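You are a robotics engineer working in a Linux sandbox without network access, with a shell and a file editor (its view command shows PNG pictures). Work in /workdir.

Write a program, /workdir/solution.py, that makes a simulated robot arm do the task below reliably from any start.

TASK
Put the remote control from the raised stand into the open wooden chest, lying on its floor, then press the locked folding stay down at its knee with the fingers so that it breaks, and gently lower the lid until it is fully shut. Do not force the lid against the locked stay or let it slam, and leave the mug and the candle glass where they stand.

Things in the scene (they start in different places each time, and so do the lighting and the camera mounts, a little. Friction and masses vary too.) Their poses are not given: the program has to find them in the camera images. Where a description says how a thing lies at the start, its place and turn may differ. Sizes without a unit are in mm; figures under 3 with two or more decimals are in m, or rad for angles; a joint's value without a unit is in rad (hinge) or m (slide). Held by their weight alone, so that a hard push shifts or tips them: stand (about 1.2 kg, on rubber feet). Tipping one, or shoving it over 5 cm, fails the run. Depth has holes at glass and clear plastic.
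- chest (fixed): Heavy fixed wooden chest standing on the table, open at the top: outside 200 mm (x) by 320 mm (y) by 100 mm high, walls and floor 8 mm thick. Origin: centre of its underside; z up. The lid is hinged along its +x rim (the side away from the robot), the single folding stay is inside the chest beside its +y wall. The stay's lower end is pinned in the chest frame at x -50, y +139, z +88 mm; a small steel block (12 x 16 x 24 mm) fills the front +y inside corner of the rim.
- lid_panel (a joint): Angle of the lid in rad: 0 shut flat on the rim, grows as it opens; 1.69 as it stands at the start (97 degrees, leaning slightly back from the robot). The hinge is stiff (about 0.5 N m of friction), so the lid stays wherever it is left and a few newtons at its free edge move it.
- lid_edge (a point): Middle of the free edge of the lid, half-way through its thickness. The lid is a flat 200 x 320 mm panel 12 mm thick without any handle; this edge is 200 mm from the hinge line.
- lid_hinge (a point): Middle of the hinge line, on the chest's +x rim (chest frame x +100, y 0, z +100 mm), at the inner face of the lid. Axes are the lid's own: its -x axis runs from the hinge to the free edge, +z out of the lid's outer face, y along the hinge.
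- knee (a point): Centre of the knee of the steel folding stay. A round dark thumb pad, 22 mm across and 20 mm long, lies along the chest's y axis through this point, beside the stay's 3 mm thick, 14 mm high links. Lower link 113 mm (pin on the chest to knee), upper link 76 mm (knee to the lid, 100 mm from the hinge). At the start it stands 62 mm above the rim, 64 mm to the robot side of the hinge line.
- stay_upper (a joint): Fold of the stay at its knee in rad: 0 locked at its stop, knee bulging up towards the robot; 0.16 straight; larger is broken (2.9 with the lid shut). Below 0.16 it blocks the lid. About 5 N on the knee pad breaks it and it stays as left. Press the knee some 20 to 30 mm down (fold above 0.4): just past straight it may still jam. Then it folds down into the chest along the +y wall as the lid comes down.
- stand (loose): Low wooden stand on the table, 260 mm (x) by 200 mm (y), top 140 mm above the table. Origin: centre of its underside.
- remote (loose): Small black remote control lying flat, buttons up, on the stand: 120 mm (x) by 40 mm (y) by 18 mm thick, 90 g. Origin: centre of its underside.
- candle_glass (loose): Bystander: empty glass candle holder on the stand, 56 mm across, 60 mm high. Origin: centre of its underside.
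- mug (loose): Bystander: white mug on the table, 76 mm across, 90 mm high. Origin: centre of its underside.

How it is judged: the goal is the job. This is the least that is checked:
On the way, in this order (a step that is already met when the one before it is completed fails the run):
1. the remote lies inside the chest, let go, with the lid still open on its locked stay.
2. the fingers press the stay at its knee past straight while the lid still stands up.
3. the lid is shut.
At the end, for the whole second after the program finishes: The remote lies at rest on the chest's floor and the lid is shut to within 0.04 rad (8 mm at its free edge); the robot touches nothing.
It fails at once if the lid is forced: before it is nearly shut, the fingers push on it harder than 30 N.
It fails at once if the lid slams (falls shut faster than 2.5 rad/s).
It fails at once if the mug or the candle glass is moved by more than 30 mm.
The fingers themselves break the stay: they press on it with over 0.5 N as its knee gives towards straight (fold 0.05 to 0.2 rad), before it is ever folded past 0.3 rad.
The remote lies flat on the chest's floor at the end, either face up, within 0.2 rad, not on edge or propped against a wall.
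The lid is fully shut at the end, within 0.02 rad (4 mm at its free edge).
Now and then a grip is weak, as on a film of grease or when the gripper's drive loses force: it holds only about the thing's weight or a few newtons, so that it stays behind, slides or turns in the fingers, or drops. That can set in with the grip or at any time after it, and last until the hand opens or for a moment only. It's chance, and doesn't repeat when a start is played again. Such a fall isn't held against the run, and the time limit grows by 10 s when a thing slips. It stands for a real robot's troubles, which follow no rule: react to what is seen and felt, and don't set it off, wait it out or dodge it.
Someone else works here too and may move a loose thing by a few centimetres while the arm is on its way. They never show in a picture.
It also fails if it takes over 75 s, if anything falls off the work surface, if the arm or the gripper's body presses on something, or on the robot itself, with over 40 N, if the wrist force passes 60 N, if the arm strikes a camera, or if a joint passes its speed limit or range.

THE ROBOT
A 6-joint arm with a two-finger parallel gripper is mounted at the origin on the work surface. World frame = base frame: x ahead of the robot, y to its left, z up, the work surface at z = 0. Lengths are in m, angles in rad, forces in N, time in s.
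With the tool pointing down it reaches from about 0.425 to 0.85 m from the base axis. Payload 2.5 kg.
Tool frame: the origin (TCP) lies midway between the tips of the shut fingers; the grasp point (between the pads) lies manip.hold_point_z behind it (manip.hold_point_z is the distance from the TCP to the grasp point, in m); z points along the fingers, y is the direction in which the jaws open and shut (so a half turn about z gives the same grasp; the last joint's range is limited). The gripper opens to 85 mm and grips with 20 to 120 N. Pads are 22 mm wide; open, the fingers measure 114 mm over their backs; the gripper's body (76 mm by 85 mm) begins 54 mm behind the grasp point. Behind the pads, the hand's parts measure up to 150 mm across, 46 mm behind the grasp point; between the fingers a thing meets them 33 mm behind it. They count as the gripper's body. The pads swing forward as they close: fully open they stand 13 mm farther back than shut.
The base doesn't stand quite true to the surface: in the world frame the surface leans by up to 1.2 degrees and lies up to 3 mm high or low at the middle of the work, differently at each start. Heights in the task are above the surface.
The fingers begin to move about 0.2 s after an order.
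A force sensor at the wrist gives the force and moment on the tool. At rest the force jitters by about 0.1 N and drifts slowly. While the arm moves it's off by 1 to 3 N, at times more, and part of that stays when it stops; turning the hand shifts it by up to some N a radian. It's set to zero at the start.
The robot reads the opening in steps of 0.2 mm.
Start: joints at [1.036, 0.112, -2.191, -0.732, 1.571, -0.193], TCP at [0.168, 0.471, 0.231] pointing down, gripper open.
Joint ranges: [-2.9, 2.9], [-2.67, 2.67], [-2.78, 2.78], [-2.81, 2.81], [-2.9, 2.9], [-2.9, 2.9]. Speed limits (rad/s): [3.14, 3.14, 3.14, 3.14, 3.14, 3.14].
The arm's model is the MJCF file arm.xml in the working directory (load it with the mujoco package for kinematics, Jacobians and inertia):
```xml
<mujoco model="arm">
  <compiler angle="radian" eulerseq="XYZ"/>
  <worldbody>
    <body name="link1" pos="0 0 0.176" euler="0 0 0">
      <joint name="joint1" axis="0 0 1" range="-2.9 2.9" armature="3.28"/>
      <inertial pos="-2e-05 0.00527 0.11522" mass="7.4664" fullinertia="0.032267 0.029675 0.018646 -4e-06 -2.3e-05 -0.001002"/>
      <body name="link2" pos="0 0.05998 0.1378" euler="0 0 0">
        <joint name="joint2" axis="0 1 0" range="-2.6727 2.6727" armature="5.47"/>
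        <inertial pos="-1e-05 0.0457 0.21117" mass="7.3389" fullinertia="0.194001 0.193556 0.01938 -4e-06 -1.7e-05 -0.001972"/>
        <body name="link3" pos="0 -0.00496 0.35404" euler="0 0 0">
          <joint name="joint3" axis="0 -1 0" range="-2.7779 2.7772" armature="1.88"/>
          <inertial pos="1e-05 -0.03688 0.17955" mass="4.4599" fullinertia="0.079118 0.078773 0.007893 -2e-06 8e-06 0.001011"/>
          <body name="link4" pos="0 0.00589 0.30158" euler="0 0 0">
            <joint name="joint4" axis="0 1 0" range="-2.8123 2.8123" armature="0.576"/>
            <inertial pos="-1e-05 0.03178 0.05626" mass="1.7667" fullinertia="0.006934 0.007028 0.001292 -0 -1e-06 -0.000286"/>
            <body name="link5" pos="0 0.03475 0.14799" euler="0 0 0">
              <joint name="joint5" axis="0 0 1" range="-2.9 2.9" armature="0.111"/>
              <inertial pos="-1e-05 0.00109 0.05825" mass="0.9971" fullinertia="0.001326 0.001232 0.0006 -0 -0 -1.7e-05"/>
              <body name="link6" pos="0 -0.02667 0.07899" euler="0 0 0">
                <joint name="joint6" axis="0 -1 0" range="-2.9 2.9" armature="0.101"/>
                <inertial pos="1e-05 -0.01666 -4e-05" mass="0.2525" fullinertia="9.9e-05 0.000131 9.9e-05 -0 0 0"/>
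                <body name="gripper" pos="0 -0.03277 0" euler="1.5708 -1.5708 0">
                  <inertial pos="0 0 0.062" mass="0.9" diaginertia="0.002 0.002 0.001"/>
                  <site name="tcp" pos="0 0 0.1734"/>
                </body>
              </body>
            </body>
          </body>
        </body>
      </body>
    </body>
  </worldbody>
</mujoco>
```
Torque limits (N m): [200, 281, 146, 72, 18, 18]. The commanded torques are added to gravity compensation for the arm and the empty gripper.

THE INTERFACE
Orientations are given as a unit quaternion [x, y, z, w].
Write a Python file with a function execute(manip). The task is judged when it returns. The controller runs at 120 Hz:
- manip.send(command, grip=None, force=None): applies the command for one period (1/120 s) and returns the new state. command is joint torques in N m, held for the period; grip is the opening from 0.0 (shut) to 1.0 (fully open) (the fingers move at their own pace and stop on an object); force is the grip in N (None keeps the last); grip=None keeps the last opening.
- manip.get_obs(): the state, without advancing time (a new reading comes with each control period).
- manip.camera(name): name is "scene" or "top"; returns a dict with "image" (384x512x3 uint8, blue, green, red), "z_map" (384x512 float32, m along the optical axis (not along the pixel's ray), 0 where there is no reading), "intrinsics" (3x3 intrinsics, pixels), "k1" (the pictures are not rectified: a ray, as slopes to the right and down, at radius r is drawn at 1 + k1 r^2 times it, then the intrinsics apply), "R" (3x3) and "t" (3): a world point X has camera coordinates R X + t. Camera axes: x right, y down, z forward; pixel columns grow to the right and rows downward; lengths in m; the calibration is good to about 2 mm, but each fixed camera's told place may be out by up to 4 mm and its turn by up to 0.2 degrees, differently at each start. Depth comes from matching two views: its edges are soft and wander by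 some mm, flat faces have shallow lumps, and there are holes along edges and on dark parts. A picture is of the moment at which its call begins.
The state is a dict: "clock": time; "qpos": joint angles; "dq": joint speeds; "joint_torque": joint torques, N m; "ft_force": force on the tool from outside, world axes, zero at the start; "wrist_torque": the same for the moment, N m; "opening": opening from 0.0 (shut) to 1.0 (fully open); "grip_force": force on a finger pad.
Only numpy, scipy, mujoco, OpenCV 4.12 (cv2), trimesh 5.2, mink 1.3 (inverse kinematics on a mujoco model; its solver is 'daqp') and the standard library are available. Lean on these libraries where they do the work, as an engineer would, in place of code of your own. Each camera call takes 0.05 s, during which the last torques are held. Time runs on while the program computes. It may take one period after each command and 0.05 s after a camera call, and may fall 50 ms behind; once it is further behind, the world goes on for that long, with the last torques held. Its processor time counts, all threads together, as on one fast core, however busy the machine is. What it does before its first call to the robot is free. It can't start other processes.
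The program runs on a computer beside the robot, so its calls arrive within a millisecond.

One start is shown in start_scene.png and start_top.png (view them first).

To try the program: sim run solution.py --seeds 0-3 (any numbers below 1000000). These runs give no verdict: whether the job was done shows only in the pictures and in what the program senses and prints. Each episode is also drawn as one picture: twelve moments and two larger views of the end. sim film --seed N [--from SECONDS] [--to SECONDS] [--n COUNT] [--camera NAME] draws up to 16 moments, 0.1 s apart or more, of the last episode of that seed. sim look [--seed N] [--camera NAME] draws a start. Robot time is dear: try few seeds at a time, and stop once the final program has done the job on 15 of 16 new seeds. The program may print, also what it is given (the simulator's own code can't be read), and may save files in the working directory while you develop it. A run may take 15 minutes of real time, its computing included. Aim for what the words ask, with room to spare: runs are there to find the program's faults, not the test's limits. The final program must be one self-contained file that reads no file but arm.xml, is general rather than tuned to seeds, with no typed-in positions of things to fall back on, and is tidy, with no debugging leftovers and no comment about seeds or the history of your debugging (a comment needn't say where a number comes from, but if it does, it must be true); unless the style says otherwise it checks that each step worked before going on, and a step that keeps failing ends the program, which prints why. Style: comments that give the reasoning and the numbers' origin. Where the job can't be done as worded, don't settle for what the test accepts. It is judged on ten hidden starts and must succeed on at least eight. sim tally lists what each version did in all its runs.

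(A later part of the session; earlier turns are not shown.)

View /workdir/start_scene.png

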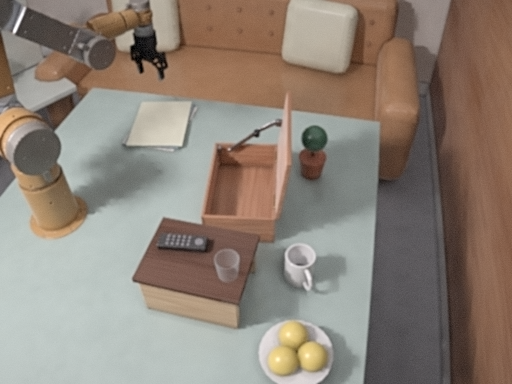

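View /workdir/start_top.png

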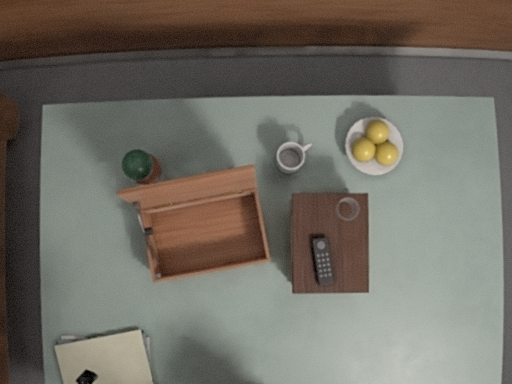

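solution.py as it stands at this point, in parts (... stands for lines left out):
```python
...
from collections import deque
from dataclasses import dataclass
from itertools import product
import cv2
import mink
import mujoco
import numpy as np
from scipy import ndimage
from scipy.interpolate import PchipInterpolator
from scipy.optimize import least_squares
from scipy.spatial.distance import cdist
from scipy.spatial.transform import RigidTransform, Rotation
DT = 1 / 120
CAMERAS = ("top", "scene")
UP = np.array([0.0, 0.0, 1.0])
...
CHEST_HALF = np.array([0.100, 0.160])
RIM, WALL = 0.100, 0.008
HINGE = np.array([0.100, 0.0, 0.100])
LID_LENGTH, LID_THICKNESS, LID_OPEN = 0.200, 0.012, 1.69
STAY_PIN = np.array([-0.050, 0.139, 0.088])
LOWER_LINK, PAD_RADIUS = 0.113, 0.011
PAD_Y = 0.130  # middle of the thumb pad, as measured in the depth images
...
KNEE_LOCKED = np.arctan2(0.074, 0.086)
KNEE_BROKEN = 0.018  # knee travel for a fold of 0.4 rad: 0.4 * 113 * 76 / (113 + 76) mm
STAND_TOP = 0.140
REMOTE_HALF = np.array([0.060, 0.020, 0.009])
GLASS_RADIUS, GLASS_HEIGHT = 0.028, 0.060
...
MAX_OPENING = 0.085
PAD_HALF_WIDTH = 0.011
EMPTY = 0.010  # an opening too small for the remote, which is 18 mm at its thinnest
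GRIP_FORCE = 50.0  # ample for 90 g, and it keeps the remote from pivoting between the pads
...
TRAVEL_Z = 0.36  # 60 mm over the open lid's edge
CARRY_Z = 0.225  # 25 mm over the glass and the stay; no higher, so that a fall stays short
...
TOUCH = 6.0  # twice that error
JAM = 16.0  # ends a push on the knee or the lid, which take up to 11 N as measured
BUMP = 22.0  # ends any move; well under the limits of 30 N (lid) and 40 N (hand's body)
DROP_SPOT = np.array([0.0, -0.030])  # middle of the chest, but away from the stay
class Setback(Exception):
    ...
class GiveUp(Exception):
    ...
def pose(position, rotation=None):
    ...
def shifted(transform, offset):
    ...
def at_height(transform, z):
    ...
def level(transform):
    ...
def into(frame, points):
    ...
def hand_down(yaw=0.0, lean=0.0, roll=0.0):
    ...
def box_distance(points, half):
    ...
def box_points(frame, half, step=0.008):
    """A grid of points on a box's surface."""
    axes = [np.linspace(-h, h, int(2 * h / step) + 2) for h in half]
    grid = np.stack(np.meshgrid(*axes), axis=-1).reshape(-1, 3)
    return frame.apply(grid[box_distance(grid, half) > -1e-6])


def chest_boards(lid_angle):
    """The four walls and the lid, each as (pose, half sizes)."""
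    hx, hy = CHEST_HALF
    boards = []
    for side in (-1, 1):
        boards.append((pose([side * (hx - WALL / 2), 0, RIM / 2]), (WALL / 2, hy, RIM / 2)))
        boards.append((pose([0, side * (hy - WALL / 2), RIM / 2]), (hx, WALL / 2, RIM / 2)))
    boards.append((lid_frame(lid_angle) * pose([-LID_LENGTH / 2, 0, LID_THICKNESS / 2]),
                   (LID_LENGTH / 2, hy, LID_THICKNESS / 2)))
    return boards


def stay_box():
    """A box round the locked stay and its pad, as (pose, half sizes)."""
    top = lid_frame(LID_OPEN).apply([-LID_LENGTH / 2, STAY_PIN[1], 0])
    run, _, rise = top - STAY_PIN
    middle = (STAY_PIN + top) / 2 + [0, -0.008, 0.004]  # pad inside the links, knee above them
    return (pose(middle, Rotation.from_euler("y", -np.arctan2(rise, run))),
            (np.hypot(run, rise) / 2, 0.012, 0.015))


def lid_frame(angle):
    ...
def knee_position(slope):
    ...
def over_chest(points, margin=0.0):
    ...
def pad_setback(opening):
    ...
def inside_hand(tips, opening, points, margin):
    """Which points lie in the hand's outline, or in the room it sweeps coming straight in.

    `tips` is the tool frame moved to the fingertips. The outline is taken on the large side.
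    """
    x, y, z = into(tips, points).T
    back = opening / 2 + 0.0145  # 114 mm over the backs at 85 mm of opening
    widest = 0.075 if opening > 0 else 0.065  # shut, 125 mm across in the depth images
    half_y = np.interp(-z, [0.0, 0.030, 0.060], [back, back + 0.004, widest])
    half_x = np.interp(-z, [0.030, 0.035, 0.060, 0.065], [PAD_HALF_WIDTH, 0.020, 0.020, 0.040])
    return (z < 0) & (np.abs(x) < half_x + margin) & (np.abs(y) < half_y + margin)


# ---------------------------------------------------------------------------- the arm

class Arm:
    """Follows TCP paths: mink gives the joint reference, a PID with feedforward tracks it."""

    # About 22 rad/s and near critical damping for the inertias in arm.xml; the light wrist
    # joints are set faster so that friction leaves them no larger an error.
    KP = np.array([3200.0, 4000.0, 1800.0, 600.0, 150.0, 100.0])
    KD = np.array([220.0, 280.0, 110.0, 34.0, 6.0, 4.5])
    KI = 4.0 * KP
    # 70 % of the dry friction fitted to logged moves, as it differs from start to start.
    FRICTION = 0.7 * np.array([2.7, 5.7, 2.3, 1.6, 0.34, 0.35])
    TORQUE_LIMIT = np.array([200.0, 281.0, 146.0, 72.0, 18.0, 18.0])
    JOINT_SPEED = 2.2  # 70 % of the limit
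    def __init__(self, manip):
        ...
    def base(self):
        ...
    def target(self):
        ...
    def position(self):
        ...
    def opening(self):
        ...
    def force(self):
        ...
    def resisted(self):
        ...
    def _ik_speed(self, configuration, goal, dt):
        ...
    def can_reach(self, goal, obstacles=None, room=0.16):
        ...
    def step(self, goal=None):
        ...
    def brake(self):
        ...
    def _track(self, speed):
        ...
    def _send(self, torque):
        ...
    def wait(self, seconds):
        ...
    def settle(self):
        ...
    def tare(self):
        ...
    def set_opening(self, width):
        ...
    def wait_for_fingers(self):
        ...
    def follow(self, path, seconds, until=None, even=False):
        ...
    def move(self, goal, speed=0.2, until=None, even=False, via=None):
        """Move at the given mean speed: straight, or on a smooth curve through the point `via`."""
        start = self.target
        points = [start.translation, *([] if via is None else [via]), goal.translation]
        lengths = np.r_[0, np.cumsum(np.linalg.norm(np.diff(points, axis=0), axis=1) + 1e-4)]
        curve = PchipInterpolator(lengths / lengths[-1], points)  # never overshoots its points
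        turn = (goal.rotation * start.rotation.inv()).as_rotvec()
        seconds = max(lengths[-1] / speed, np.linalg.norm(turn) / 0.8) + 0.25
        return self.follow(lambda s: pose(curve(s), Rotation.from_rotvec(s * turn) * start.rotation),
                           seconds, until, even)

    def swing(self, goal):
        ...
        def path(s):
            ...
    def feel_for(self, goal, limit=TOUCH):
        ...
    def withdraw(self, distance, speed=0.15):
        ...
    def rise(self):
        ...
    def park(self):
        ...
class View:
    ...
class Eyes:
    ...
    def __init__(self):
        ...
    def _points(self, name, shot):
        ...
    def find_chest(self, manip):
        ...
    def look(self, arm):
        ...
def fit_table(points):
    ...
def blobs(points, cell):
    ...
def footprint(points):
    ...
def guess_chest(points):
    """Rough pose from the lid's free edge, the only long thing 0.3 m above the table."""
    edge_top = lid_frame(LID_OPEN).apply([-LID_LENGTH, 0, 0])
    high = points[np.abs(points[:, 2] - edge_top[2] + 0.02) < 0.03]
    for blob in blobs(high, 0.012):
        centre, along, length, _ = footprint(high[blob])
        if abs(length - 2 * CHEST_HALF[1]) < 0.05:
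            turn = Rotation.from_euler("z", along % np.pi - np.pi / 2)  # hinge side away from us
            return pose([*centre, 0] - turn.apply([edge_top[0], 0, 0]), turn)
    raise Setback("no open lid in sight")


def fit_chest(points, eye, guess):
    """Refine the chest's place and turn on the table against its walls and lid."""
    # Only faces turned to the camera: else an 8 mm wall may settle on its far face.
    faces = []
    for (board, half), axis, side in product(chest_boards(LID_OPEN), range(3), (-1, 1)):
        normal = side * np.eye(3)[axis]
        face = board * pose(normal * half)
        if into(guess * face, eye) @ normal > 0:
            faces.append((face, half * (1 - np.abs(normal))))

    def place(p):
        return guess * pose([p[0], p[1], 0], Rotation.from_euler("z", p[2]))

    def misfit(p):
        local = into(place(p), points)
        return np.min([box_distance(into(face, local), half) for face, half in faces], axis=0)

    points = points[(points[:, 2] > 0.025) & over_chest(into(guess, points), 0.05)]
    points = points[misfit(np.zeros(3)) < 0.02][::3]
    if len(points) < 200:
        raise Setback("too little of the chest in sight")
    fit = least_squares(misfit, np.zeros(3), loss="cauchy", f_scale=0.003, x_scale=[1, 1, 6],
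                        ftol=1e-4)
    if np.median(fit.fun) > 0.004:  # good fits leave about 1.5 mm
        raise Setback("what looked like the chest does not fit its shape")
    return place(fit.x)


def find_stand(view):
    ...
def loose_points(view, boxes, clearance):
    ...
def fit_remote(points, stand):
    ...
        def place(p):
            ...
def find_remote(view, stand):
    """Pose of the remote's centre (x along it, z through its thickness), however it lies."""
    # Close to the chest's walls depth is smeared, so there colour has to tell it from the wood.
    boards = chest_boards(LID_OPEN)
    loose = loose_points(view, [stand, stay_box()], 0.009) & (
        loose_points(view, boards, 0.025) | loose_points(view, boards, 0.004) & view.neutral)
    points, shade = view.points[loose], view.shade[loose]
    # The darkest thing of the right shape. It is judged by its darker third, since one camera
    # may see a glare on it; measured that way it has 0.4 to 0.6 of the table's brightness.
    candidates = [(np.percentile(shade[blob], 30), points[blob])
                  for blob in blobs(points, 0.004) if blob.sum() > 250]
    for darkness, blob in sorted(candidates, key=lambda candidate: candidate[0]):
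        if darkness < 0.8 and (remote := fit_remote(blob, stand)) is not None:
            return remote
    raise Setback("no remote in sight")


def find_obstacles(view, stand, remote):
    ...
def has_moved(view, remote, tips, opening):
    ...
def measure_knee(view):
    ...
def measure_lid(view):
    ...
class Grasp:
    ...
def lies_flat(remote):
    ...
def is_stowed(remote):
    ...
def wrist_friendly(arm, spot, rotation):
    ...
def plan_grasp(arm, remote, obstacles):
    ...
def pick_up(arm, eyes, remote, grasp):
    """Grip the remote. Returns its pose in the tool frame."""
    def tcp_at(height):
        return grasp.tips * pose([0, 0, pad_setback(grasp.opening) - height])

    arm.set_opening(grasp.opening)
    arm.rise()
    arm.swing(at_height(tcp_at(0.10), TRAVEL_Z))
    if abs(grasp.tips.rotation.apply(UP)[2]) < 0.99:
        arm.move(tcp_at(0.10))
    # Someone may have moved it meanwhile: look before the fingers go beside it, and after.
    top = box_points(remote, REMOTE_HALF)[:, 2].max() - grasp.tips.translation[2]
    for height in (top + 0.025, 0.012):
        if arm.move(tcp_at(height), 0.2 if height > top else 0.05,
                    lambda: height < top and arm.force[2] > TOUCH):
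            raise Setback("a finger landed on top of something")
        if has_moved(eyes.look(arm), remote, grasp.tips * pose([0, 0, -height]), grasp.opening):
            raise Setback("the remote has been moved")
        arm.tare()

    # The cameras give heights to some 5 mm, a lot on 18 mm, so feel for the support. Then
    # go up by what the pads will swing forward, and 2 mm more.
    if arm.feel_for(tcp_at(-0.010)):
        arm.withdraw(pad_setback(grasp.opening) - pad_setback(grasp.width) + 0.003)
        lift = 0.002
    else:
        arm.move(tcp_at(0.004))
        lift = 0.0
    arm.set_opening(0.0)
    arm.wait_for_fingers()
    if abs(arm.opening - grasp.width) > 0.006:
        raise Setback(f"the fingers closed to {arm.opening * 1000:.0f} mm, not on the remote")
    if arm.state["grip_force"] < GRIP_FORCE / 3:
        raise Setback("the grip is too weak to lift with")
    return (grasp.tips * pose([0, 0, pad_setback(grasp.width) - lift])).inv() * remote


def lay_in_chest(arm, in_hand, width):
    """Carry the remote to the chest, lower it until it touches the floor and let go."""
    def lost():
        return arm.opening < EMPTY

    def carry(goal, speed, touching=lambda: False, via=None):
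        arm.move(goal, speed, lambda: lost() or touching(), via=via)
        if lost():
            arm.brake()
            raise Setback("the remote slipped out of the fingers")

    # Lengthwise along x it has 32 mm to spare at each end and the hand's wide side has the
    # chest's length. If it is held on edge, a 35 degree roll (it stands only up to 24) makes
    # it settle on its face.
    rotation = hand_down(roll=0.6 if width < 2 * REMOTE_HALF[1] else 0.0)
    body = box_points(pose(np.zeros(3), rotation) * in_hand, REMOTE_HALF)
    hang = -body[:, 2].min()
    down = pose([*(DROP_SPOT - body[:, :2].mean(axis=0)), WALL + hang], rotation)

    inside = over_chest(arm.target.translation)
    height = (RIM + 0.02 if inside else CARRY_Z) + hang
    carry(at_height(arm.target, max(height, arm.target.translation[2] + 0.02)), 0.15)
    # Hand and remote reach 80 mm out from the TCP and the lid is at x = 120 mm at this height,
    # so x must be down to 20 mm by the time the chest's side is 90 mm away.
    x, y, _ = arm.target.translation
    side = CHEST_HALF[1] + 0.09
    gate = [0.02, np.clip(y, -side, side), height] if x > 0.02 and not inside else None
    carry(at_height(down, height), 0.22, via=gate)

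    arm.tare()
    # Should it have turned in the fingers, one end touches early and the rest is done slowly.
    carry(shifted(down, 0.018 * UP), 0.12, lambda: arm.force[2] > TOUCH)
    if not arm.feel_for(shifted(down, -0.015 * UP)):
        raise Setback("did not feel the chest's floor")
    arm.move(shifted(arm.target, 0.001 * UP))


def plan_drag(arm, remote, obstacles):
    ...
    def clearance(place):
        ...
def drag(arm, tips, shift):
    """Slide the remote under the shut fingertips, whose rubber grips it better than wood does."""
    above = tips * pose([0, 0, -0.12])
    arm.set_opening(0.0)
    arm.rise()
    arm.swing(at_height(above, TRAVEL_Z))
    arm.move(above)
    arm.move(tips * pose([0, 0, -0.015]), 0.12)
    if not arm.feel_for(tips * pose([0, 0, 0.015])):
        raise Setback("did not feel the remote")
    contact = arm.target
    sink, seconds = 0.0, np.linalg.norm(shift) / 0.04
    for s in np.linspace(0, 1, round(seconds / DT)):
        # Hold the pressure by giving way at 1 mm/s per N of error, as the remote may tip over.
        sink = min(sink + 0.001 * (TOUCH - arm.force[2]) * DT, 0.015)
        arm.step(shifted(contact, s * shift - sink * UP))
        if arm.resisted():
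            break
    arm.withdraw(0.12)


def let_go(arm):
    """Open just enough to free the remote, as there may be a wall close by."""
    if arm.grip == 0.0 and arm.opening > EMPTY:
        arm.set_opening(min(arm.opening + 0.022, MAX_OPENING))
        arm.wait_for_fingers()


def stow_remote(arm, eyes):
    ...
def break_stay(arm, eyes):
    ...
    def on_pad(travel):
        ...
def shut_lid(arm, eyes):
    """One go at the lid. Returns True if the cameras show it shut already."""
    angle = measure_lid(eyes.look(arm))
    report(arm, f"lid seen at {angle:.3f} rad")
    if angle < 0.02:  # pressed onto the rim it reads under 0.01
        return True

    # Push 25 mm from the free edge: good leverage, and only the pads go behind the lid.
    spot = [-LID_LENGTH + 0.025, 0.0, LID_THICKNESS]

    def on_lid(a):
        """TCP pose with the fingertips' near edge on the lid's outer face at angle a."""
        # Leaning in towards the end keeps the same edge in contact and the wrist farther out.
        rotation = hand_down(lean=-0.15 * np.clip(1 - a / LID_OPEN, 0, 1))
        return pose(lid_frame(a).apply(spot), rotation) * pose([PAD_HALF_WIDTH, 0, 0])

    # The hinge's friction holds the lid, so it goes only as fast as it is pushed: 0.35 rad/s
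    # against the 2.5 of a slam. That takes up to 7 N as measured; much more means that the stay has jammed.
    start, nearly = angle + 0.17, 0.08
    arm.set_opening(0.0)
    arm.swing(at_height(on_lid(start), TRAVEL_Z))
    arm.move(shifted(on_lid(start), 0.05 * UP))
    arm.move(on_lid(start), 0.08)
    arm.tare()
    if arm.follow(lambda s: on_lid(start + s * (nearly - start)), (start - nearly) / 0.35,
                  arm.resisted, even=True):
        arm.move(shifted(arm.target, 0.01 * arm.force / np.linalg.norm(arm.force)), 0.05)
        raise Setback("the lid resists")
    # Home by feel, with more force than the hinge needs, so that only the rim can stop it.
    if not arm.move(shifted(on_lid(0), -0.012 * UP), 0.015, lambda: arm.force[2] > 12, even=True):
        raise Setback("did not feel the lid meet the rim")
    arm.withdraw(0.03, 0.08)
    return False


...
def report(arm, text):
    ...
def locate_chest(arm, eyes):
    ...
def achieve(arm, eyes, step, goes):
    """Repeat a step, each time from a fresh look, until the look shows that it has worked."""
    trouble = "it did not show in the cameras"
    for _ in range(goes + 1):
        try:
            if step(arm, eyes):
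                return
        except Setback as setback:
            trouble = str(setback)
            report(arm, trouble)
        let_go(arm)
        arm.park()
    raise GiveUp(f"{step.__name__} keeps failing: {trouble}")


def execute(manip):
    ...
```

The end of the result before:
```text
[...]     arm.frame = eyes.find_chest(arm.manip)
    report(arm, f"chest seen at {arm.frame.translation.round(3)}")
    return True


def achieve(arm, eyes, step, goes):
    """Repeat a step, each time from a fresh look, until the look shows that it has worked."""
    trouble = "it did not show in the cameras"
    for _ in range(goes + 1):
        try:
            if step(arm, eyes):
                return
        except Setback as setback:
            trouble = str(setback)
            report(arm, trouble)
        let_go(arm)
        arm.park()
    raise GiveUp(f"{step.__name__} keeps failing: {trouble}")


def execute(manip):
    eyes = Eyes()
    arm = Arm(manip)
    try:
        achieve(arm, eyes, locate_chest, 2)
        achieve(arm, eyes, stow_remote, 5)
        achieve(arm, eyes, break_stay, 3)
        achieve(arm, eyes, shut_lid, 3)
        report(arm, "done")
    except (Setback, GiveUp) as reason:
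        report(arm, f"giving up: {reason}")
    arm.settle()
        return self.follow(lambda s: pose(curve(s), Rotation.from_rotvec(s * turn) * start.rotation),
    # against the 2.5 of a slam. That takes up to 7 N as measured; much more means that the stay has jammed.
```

```bash
cd /workdir; python - <<'E'
s=open('solution.py').read()
def rep(a,b):
    global s
    assert s.count(a)==1,(s.count(a),a)
    s=s.replace(a,b)
rep("""        return self.follow(lambda s: pose(curve(s), Rotation.from_rotvec(s * turn) * start.rotation),
                           seconds, until, even)""","""        return self.follow(
            lambda s: pose(curve(s), Rotation.from_rotvec(s * turn) * start.rotation),
            seconds, until, even)""")
rep("That takes up to 7 N as measured; much more means that the stay has jammed.","That takes up to 7 N as measured; much more means a jam.")
rep("whose rubber grips it better than wood does","which grip it better than the wood does")
rep("and 2 mm more.","and 3 mm more, 1 mm of which is the press.")
rep("# 70 % of the dry friction fitted to logged moves, as it differs from start to start.","# Dry friction as fitted to logged moves; only 70 % of it, so as not to overcompensate.")
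rep("    arm.move(shifted(arm.target, 0.001 * UP))\n","    arm.move(shifted(arm.target, 0.001 * UP))  # take the pressure off\n    let_go(arm)\n")
rep("        let_go(arm)\n        arm.park()","        let_go(arm)  # a setback may have left the remote in the fingers\n        arm.park()")
s=s.replace("chest_boards(LID_OPEN)","chest_boards()")
rep("def chest_boards(lid_angle):","def chest_boards():");rep("lid_frame(lid_angle)","lid_frame(LID_OPEN)");rep("The four walls and the lid,","The four walls and the open lid,")
open('solution.py','w').write(s)
E
sed -n 350,640p solution.py; sim run solution.py --seeds 100-103
```

```text
        turn = (last.rotation * first.rotation.inv()).as_rotvec()
        sweep = azimuth[1] - azimuth[0]
        back = self.frame.inv()

        def path(s):
            base = pose(np.zeros(3), Rotation.from_euler("z", azimuth[0] + s * sweep))
            return back * base * pose(first.translation + s * travel,
                                      Rotation.from_rotvec(s * turn) * first.rotation)

        self.follow(path, 0.35 + max(abs(sweep) / 0.7, np.linalg.norm(turn) / 0.8,
                                     np.linalg.norm(travel) / 0.25))

    def feel_for(self, goal, limit=TOUCH):
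        """Creep towards `goal` until the tool meets something. Returns whether it did."""
        self.tare()
        direction = goal.translation - self.target.translation
        direction /= np.linalg.norm(direction)
        return self.move(goal, 0.025, lambda: -self.force @ direction > limit, even=True)

    def withdraw(self, distance, speed=0.15):
        """Back out along the fingers."""
        self.move(self.target * pose([0, 0, -distance]), speed)

    def rise(self):
        if self.target.translation[2] < TRAVEL_Z - 0.01:
            self.move(at_height(self.target, TRAVEL_Z), 0.25)

    def park(self):
        """Go up and in towards the base, out of both cameras' view of chest and stand."""
        self.rise()
        azimuth = np.arctan2(self.frame.translation[1], self.frame.translation[0])
        spot = [0.37 * np.cos(azimuth), 0.37 * np.sin(azimuth), TRAVEL_Z + 0.02]
        self.swing(self.frame.inv() * pose(spot, hand_down(azimuth)))
        self.tare()


# ---------------------------------------------------------------------------- seeing

@dataclass
class View:
    """What the cameras show, in the chest's frame."""
    points: np.ndarray
    neutral: np.ndarray  # per point: its colour is not that of wood
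    shade: np.ndarray  # per point: its brightness over that of the table
    holes: np.ndarray  # top camera's rays without a reading, where they pass the glass's middle


class Eyes:
    """Both cameras, each registered to the chest, so their calibration errors drop out."""

    def __init__(self):
        self.rays = {}
        self.chest_in_camera = {}

    def _points(self, name, shot):
        """Camera-frame points for all pixels, and which of them can be trusted."""
        depth = shot["z_map"]
        if name not in self.rays:
            rows, columns = np.indices(depth.shape, dtype=np.float32)
            slopes = cv2.undistortPoints(np.dstack([columns, rows]).reshape(-1, 1, 2),
                                         shot["intrinsics"], np.array([shot["k1"], 0, 0, 0]))
            self.rays[name] = np.dstack([slopes.reshape(*depth.shape, 2), np.ones_like(depth)])
        # Soft depth edges leave points hanging in the air. The limit lets the remote's own
        # step through: 18 mm, or 25 mm along the scene camera's slanting rays.
        window = np.ones((3, 3), np.uint8)
        step = cv2.dilate(depth, window) - cv2.erode(np.where(depth > 0, depth, 9), window)
        return self.rays[name] * depth[..., None], (depth > 0) & (step < 0.035)

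    def find_chest(self, manip):
        """The chest's pose in the world: the mean of what the two cameras say."""
        shots = {name: manip.camera(name) for name in CAMERAS}
        estimates = []
        for name, shot in shots.items():
            points, good = self._points(name, shot)
            world_in_camera = pose(shot["t"], Rotation.from_matrix(shot["R"]))
            world = into(world_in_camera, points[good])
            # The arm's reach ahead of the base, which leaves out the arm at its start.
            world = world[(world[:, 0] > 0.28) & (world[:, 0] < 0.9) & (np.abs(world[:, 1]) < 0.55)
                          & (world[:, 2] > -0.04) & (world[:, 2] < 0.34)]
            table = fit_table(world)
            local = into(table, world)
            guess = level(table.inv() * estimates[0]) if estimates else guess_chest(local)
            eye = into(table, world_in_camera.inv().translation)
            estimates.append(table * fit_chest(local, eye, guess))
            self.chest_in_camera[name] = world_in_camera * estimates[-1]
        if np.linalg.norm(estimates[0].translation - estimates[1].translation) > 0.03:
            raise Setback("the cameras disagree about where the chest is")
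        both = RigidTransform.concatenate(estimates)
        return pose(both.translation.mean(axis=0), both.rotation.mean())

    def look(self, arm):
        arm.settle()
        shots = {name: arm.manip.camera(name) for name in CAMERAS}
        clouds, neutral, shade = [], [], []
        for name, shot in shots.items():
            points, good = self._points(name, shot)
            cloud = into(self.chest_in_camera[name], points[good])
            # Wide enough not to cut a bystander down to the remote's size; not the arm's base.
            near = ((box_distance(cloud - [0, 0, 0.15], (0.45, 0.70, 0.17)) < 0)
                    & (np.hypot(*(cloud - arm.base)[:, :2].T) > 0.25))
            blue, _, red = cv2.blur(shot["image"], (3, 3))[good][near].astype(float).T
            clouds.append(cloud[near])
            # Measured (red - blue) / (red + blue): remote under 0.09, wood mostly over 0.13.
            neutral.append(red - blue < 0.11 * (red + blue))
            shade.append((red + blue) / np.median((red + blue)[clouds[-1][:, 2] < 0.005]))

        chest = self.chest_in_camera["top"]
        eye = chest.inv().translation
        rays = self.rays["top"][shots["top"]["z_map"] == 0] @ chest.rotation.as_matrix()
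        holes = eye + rays * (STAND_TOP + GLASS_HEIGHT / 2 - eye[2]) / rays[:, 2:]
        return View(np.vstack(clouds), np.concatenate(neutral), np.concatenate(shade), holes)


def fit_table(points):
    """A frame on the table top, as nearly parallel to the world's as its lean allows."""
    low = points[points[:, 2] < 0.025][::20]
    design = np.c_[low[:, :2], np.ones(len(low))]
    a, b, c = least_squares(lambda p: design @ p - low[:, 2], np.zeros(3),
                            loss="cauchy", f_scale=0.002).x
    return pose([0, 0, c], Rotation.align_vectors([-a, -b, 1], UP)[0])


def blobs(points, cell):
    """Split the points into touching groups, the largest first, each as a mask."""
    if len(points) == 0:
        return []
    cells = tuple(((points - points.min(axis=0)) / cell).astype(int).T)
    grid = np.zeros([c.max() + 1 for c in cells], bool)
    grid[cells] = True
    labels = ndimage.label(grid, np.ones((3, 3, 3)))[0][cells]
    counts = np.bincount(labels)
    return [labels == k for k in np.argsort(-counts) if counts[k] >= 20]


def footprint(points):
    """Tightest rectangle round the points from above: centre, long side's yaw, long, short."""
    centre, (w, h), degrees = cv2.minAreaRect(points[:, :2].astype(np.float32))
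    return np.array(centre), np.radians(degrees + (90 if h > w else 0)), max(w, h), min(w, h)


def guess_chest(points):
    """Rough pose from the lid's free edge, the only long thing 0.3 m above the table."""
    edge_top = lid_frame(LID_OPEN).apply([-LID_LENGTH, 0, 0])
    high = points[np.abs(points[:, 2] - edge_top[2] + 0.02) < 0.03]
    for blob in blobs(high, 0.012):
        centre, along, length, _ = footprint(high[blob])
        if abs(length - 2 * CHEST_HALF[1]) < 0.05:
            turn = Rotation.from_euler("z", along % np.pi - np.pi / 2)  # hinge side away from us
            return pose([*centre, 0] - turn.apply([edge_top[0], 0, 0]), turn)
    raise Setback("no open lid in sight")


def fit_chest(points, eye, guess):
    """Refine the chest's place and turn on the table against its walls and lid."""
    # Only faces turned to the camera: else an 8 mm wall may settle on its far face.
    faces = []
    for (board, half), axis, side in product(chest_boards(), range(3), (-1, 1)):
        normal = side * np.eye(3)[axis]
        face = board * pose(normal * half)
        if into(guess * face, eye) @ normal > 0:
            faces.append((face, half * (1 - np.abs(normal))))

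    def place(p):
        return guess * pose([p[0], p[1], 0], Rotation.from_euler("z", p[2]))

    def misfit(p):
        local = into(place(p), points)
        return np.min([box_distance(into(face, local), half) for face, half in faces], axis=0)

    points = points[(points[:, 2] > 0.025) & over_chest(into(guess, points), 0.05)]
    points = points[misfit(np.zeros(3)) < 0.02][::3]
    if len(points) < 200:
        raise Setback("too little of the chest in sight")
    fit = least_squares(misfit, np.zeros(3), loss="cauchy", f_scale=0.003, x_scale=[1, 1, 6],
                        ftol=1e-4)
    if np.median(fit.fun) > 0.004:  # good fits leave about 1.5 mm
        raise Setback("what looked like the chest does not fit its shape")
    return place(fit.x)


def find_stand(view):
    """The stand as a solid box: (pose, half sizes)."""
    points = view.points
    points = points[(np.abs(points[:, 2] - STAND_TOP) < 0.005) & ~over_chest(points, 0.01)]
    tops = blobs(points, 0.005)
    if not tops or tops[0].sum() < 1500:
        raise Setback("no stand in sight")
    centre, yaw, length, width = footprint(points[tops[0]])
    return (pose([*centre, STAND_TOP / 2], Rotation.from_euler("z", yaw)),
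            np.array([length, width, STAND_TOP]) / 2)


def loose_points(view, boxes, clearance):
    """Which points belong neither to the table, the chest's floor nor any of the boxes."""
    points = view.points
    # Half the remote's thickness: four times the depth noise.
    loose = points[:, 2] > REMOTE_HALF[2] + WALL * over_chest(points)
    for frame, half in boxes:
        loose[loose] = box_distance(into(frame, points[loose]), half) > clearance
    return loose


def fit_remote(points, stand):
    """The remote's box fitted to the points, or None if they do not have its shape."""
    middle = points.mean(axis=0)
    axes = np.linalg.svd(points - middle, full_matrices=False)[2]
    low, high = np.percentile((points - middle) @ axes.T, [1, 99], axis=0)
    length, width, _ = high - low
    if not (0.085 < length < 0.145 and 0.012 < width < 0.065):  # soft edges, part hidden
        return None
    middle += axes[0] * (low[0] + high[0]) / 2
    face_up = Rotation.align_vectors([axes[0], UP], np.eye(3)[[0, 2]], [np.inf, 1])[0]
    fits = []
    for roll in (0, np.pi / 2):  # flat or on edge; either way it lies under its points
        guess = pose(middle - 0.008 * UP, face_up * Rotation.from_euler("x", roll))

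        def place(p):
            return guess * pose([0, *p[:2]], Rotation.from_rotvec(p[2:]))

        fit = least_squares(lambda p: box_distance(into(place(p), points), REMOTE_HALF),
                            np.zeros(5), loss="soft_l1", f_scale=0.002, ftol=1e-3,
                            x_scale=[1, 1, 50, 20, 20], max_nfev=20)
        # Seen from above the two fit almost equally, but only one rests on what is under it.
        body = box_points(place(fit.x), REMOTE_HALF)
        gap = min(np.min(body[:, 2] - WALL * over_chest(body)),
                  np.min(box_distance(into(stand[0], body), stand[1])))
        error = np.abs(fit.fun).mean()
        fits.append((error + 0.1 * abs(gap), error, place(fit.x)))
    _, error, remote = min(fits, key=lambda fit: fit[0])
    return remote if error < 0.0035 else None  # true fits leave about 2 mm


def find_remote(view, stand):
    """Pose of the remote's centre (x along it, z through its thickness), however it lies."""
    # Close to the chest's walls depth is smeared, so there colour has to tell it from the wood.
    boards = chest_boards()
    loose = loose_points(view, [stand, stay_box()], 0.009) & (
        loose_points(view, boards, 0.025) | loose_points(view, boards, 0.004) & view.neutral)
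    points, shade = view.points[loose], view.shade[loose]
    # The darkest thing of the right shape. It is judged by its darker third, since one camera
    # may see a glare on it; measured that way it has 0.4 to 0.6 of the table's brightness.
    candidates = [(np.percentile(shade[blob], 30), points[blob])
                  for blob in blobs(points, 0.004) if blob.sum() > 250]
    for darkness, blob in sorted(candidates, key=lambda candidate: candidate[0]):
        if darkness < 0.8 and (remote := fit_remote(blob, stand)) is not None:
            return remote
    raise Setback("no remote in sight")


def find_obstacles(view, stand, remote):
    """Points on everything that the hand must keep clear of when it goes for the remote."""
    boxes = chest_boards() + [stay_box(), stand]
    others = view.points[loose_points(view, boxes + [(remote, REMOTE_HALF)], 0.015)]
    parts = [others[blob] for blob in blobs(others, 0.005)] + [box_points(*box) for box in boxes]
    # The glass shows only as a ring of missing depth within the stand's outline.
    inset = np.abs(into(stand[0], view.holes)[:, :2]) < stand[1][:2] - 0.008
    holes = view.holes[inset.all(axis=1)]
    for ring in blobs(holes, 0.004)[:1]:
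        parts.append(box_points(pose([*footprint(holes[ring])[0], holes[0, 2]]),
                                (GLASS_RADIUS, GLASS_RADIUS, GLASS_HEIGHT / 2)))
    points = np.vstack(parts)
    return points[np.linalg.norm((points - remote.translation)[:, :2], axis=1) < 0.30]


def has_moved(view, remote, tips, opening):
    """Whether the remote sticks out of where it was, judged with the hand right above it."""
    top = box_points(remote, REMOTE_HALF)[:, 2].max()
    points = view.points[view.neutral & (np.abs(view.points[:, 2] - top) < 0.007)]
    points = points[~inside_hand(tips, opening, points, 0.012)]
    distance = box_distance(into(remote, points), REMOTE_HALF)
    there = np.sum(distance < 0.007)
    beside = np.sum((distance > 0.007) & (distance < 0.035))
    return beside > 12 + 0.05 * there  # in place, soft edges leave up to 10 points beside it


def measure_knee(view):
    """Slope of the stay's lower link, from the thumb pad on its circle round the pin."""
    x, _, z = (view.points[np.abs(view.points[:, 1] - PAD_Y) < 0.015] - STAY_PIN).T
    slope = np.arctan2(z, x)
    on_circle = ((np.abs(np.hypot(x, z) - LOWER_LINK) < PAD_RADIUS + 0.003)
                 & (slope > -0.4) & (slope < KNEE_LOCKED + 0.2))
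    if on_circle.sum() < 12:
        raise Setback("the stay's knee is not in sight")
    return np.median(slope[on_circle])  # the pad's upper side: some mm high, which is safe


def measure_lid(view):
    """The lid's angle, from its outer half. Seen edge-on, only its free edge gives depth."""
    x, _, z = (view.points[np.abs(view.points[:, 1]) < CHEST_HALF[1] - 0.01] - HINGE).T
    radius, bearing = np.hypot(x, z), np.arctan2(z, -x)
    panel = ((radius > 0.12) & (radius < LID_LENGTH + 0.008)
seed 100: ran (42.61 s, 0.36 s of it while the program computed)
  peaks (forces smoothed over 0.04 s; joint_speed as a share of its limit): {'wrist_N': 14.71, 'joint_speed': 0.54}
  printed:
      0.3 s  chest seen at [0.499 0.168 0.004]
      0.7 s  remote seen at [ 0.11  -0.36   0.149]
     19.1 s  remote seen at [ 0.002 -0.034  0.016]
     19.5 s  knee seen -4 mm down
     28.1 s  knee seen 22 mm down
     28.5 s  lid seen at 1.622 rad
     41.0 s  lid seen at 0.004 rad
     41.0 s  done
seed 101: ran (40.1 s, 0.37 s of it while the program computed)
  peaks (forces smoothed over 0.04 s; joint_speed as a share of its limit): {'wrist_N': 15.22, 'joint_speed': 0.66}
  printed:
      0.3 s  chest seen at [ 0.522 -0.205 -0.004]
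      0.7 s  remote seen at [-0.011  0.384  0.15 ]
     17.8 s  remote seen at [ 0.002 -0.028  0.016]
     18.2 s  knee seen -3 mm down
     26.2 s  knee seen 27 mm down
     26.5 s  lid seen at 1.594 rad
     38.4 s  lid seen at 0.007 rad
     38.4 s  done
seed 102: ran (42.83 s, 0.41 s of it while the program computed)
  peaks (forces smoothed over 0.04 s; joint_speed as a share of its limit): {'wrist_N': 14.89, 'joint_speed': 0.47}
  printed:
      0.3 s  chest seen at [0.559 0.144 0.002]
      0.8 s  remote seen at [-0.05  -0.382  0.149]
     19.2 s  remote seen at [ 0.001 -0.027  0.017]
     19.7 s  knee seen -3 mm down
     28.5 s  knee seen 20 mm down
     28.8 s  lid seen at 1.588 rad
     41.2 s  lid seen at 0.002 rad
     41.2 s  done
seed 103: ran (39.91 s, 0.4 s of it while the program computed)
  peaks (forces smoothed over 0.04 s; joint_speed as a share of its limit): {'wrist_N': 15.9, 'joint_speed': 0.57}
  printed:
      0.3 s  chest seen at [ 0.504 -0.218 -0.007]
      0.8 s  remote seen at [0.066 0.346 0.149]
     17.7 s  remote seen at [ 0.    -0.029  0.017]
     18.2 s  knee seen -3 mm down
     26.0 s  knee seen 28 mm down
     26.4 s  lid seen at 1.561 rad
     38.2 s  lid seen at 0.006 rad
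     38.2 s  done
seed 100 drawn, picture: /workdir/pics/film_23_100.png
seed 101 drawn, picture: /workdir/pics/film_23_101.png
seed 102 drawn, picture: /workdir/pics/film_23_102.png
seed 103 drawn, picture: /workdir/pics/film_23_103.png
4 run
```

View /workdir/pics/film_23_102.png

```bash
cd /workdir; sim run solution.py --seeds 104-109
```

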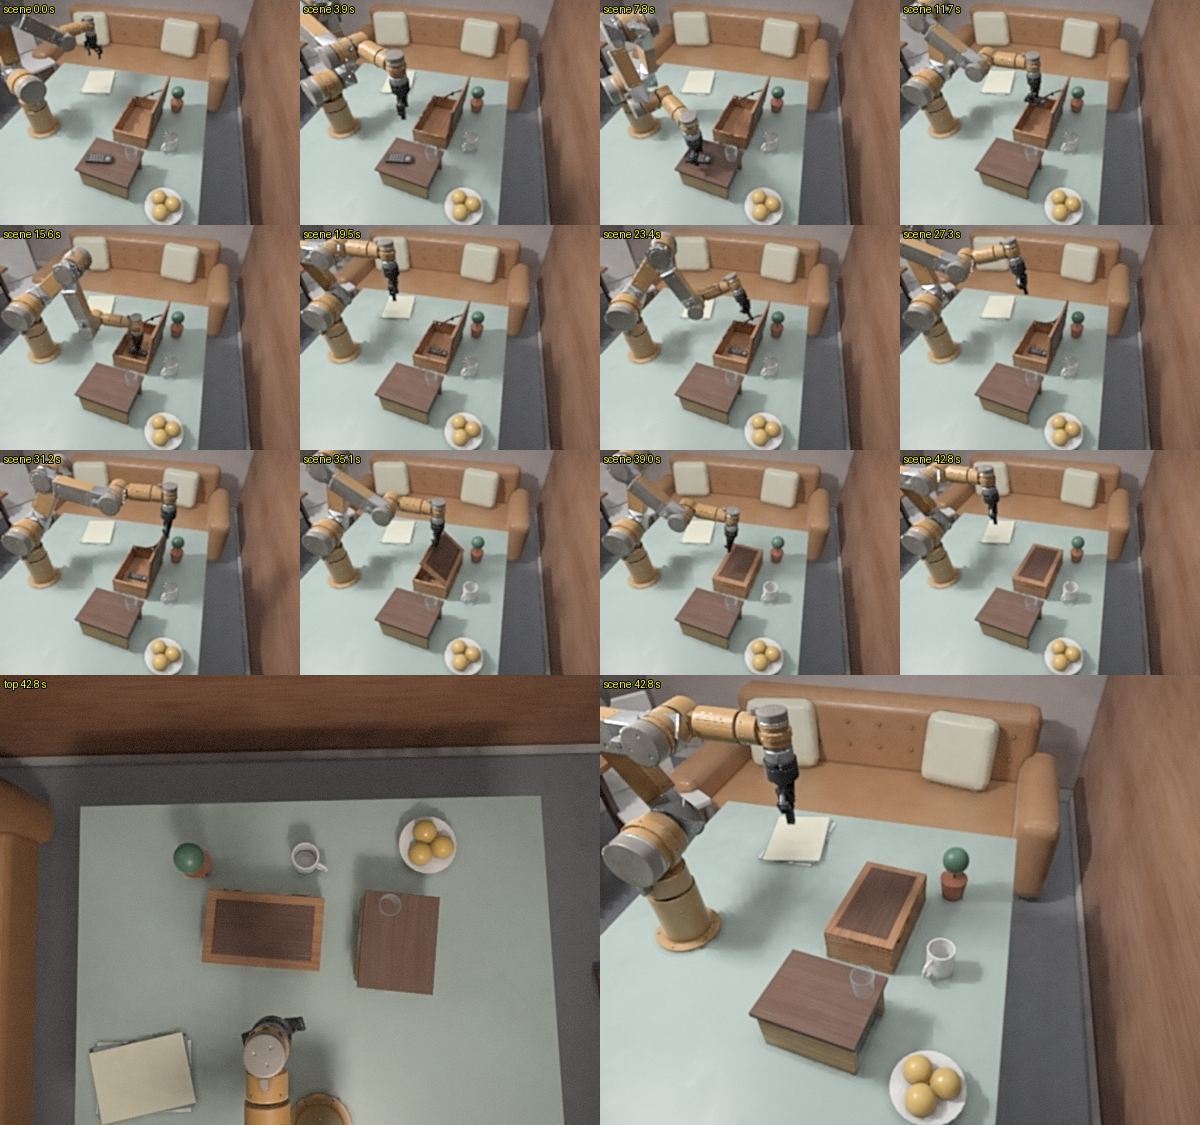

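```text
seed 104: ran (41.09 s, 0.3 s of it while the program computed)
  peaks (forces smoothed over 0.04 s; joint_speed as a share of its limit): {'wrist_N': 15.48, 'joint_speed': 0.51}
  printed:
      0.3 s  chest seen at [ 0.517  0.161 -0.002]
      0.7 s  remote seen at [ 0.079 -0.338  0.15 ]
     18.2 s  remote seen at [-0.001 -0.029  0.016]
     18.6 s  knee seen -3 mm down
     27.3 s  knee seen 26 mm down
     27.7 s  lid seen at 1.576 rad
     39.4 s  lid seen at 0.007 rad
     39.4 s  done
seed 105: ran (42.49 s, 0.43 s of it while the program computed)
  peaks (forces smoothed over 0.04 s; joint_speed as a share of its limit): {'wrist_N': 16.46, 'joint_speed': 0.48}
  printed:
      0.3 s  chest seen at [0.522 0.199 0.007]
      0.7 s  remote seen at [-0.034 -0.355  0.149]
     18.9 s  remote seen at [-0.    -0.03   0.016]
     19.4 s  knee seen -1 mm down
     28.2 s  knee seen 23 mm down
     28.5 s  lid seen at 1.583 rad
     40.8 s  lid seen at 0.002 rad
     40.8 s  done
seed 106: ran (41.13 s, 0.52 s of it while the program computed)
  peaks (forces smoothed over 0.04 s; joint_speed as a share of its limit): {'wrist_N': 17.09, 'joint_speed': 0.64}
  printed:
      0.3 s  chest seen at [ 0.525 -0.174 -0.002]
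      0.8 s  remote seen at [-0.049  0.389  0.149]
     18.5 s  remote seen at [ 0.    -0.032  0.017]
     18.9 s  knee seen -0 mm down
     26.9 s  knee seen 26 mm down
     27.3 s  lid seen at 1.598 rad
     39.5 s  lid seen at 0.005 rad
     39.5 s  done
seed 107: ran (50.63 s, 0.55 s of it while the program computed)
  peaks (forces smoothed over 0.04 s; joint_speed as a share of its limit): {'wrist_N': 15.47, 'joint_speed': 0.5}
  printed:
      0.3 s  chest seen at [ 0.539  0.155 -0.002]
      0.7 s  remote seen at [-0.082 -0.337  0.149]
      9.5 s  the remote slipped out of the fingers
     12.1 s  remote seen at [-0.083 -0.34   0.148]
     27.7 s  remote seen at [-0.001 -0.036  0.016]
     28.2 s  knee seen -1 mm down
     36.8 s  knee seen 29 mm down
     37.1 s  lid seen at 1.548 rad
     49.0 s  lid seen at 0.004 rad
     49.0 s  done
seed 108: ran (41.19 s, 0.3 s of it while the program computed)
  peaks (forces smoothed over 0.04 s; joint_speed as a share of its limit): {'wrist_N': 14.22, 'joint_speed': 0.56}
  printed:
      0.3 s  chest seen at [0.5   0.139 0.001]
      0.7 s  remote seen at [-0.024 -0.352  0.149]
     18.6 s  remote seen at [ 0.001 -0.032  0.017]
     19.0 s  knee seen -3 mm down
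     27.3 s  knee seen 24 mm down
     27.7 s  lid seen at 1.608 rad
     39.5 s  lid seen at 0.006 rad
     39.5 s  done
seed 109: ran (39.38 s, 0.46 s of it while the program computed)
  peaks (forces smoothed over 0.04 s; joint_speed as a share of its limit): {'wrist_N': 15.45, 'joint_speed': 0.57}
  printed:
      0.3 s  chest seen at [ 0.48  -0.138  0.005]
      0.8 s  remote seen at [0.008 0.313 0.15 ]
     17.6 s  remote seen at [-0.004 -0.03   0.016]
     18.0 s  knee seen -1 mm down
     25.7 s  knee seen 28 mm down
     26.1 s  lid seen at 1.607 rad
     37.7 s  lid seen at 0.005 rad
     37.7 s  done
seed 104 drawn, picture: /workdir/pics/film_29_104.png
seed 105 drawn, picture: /workdir/pics/film_29_105.png
seed 106 drawn, picture: /workdir/pics/film_29_106.png
seed 107 drawn, picture: /workdir/pics/film_29_107.png
seed 108 drawn, picture: /workdir/pics/film_29_108.png
seed 109 drawn, picture: /workdir/pics/film_29_109.png
6 run
```

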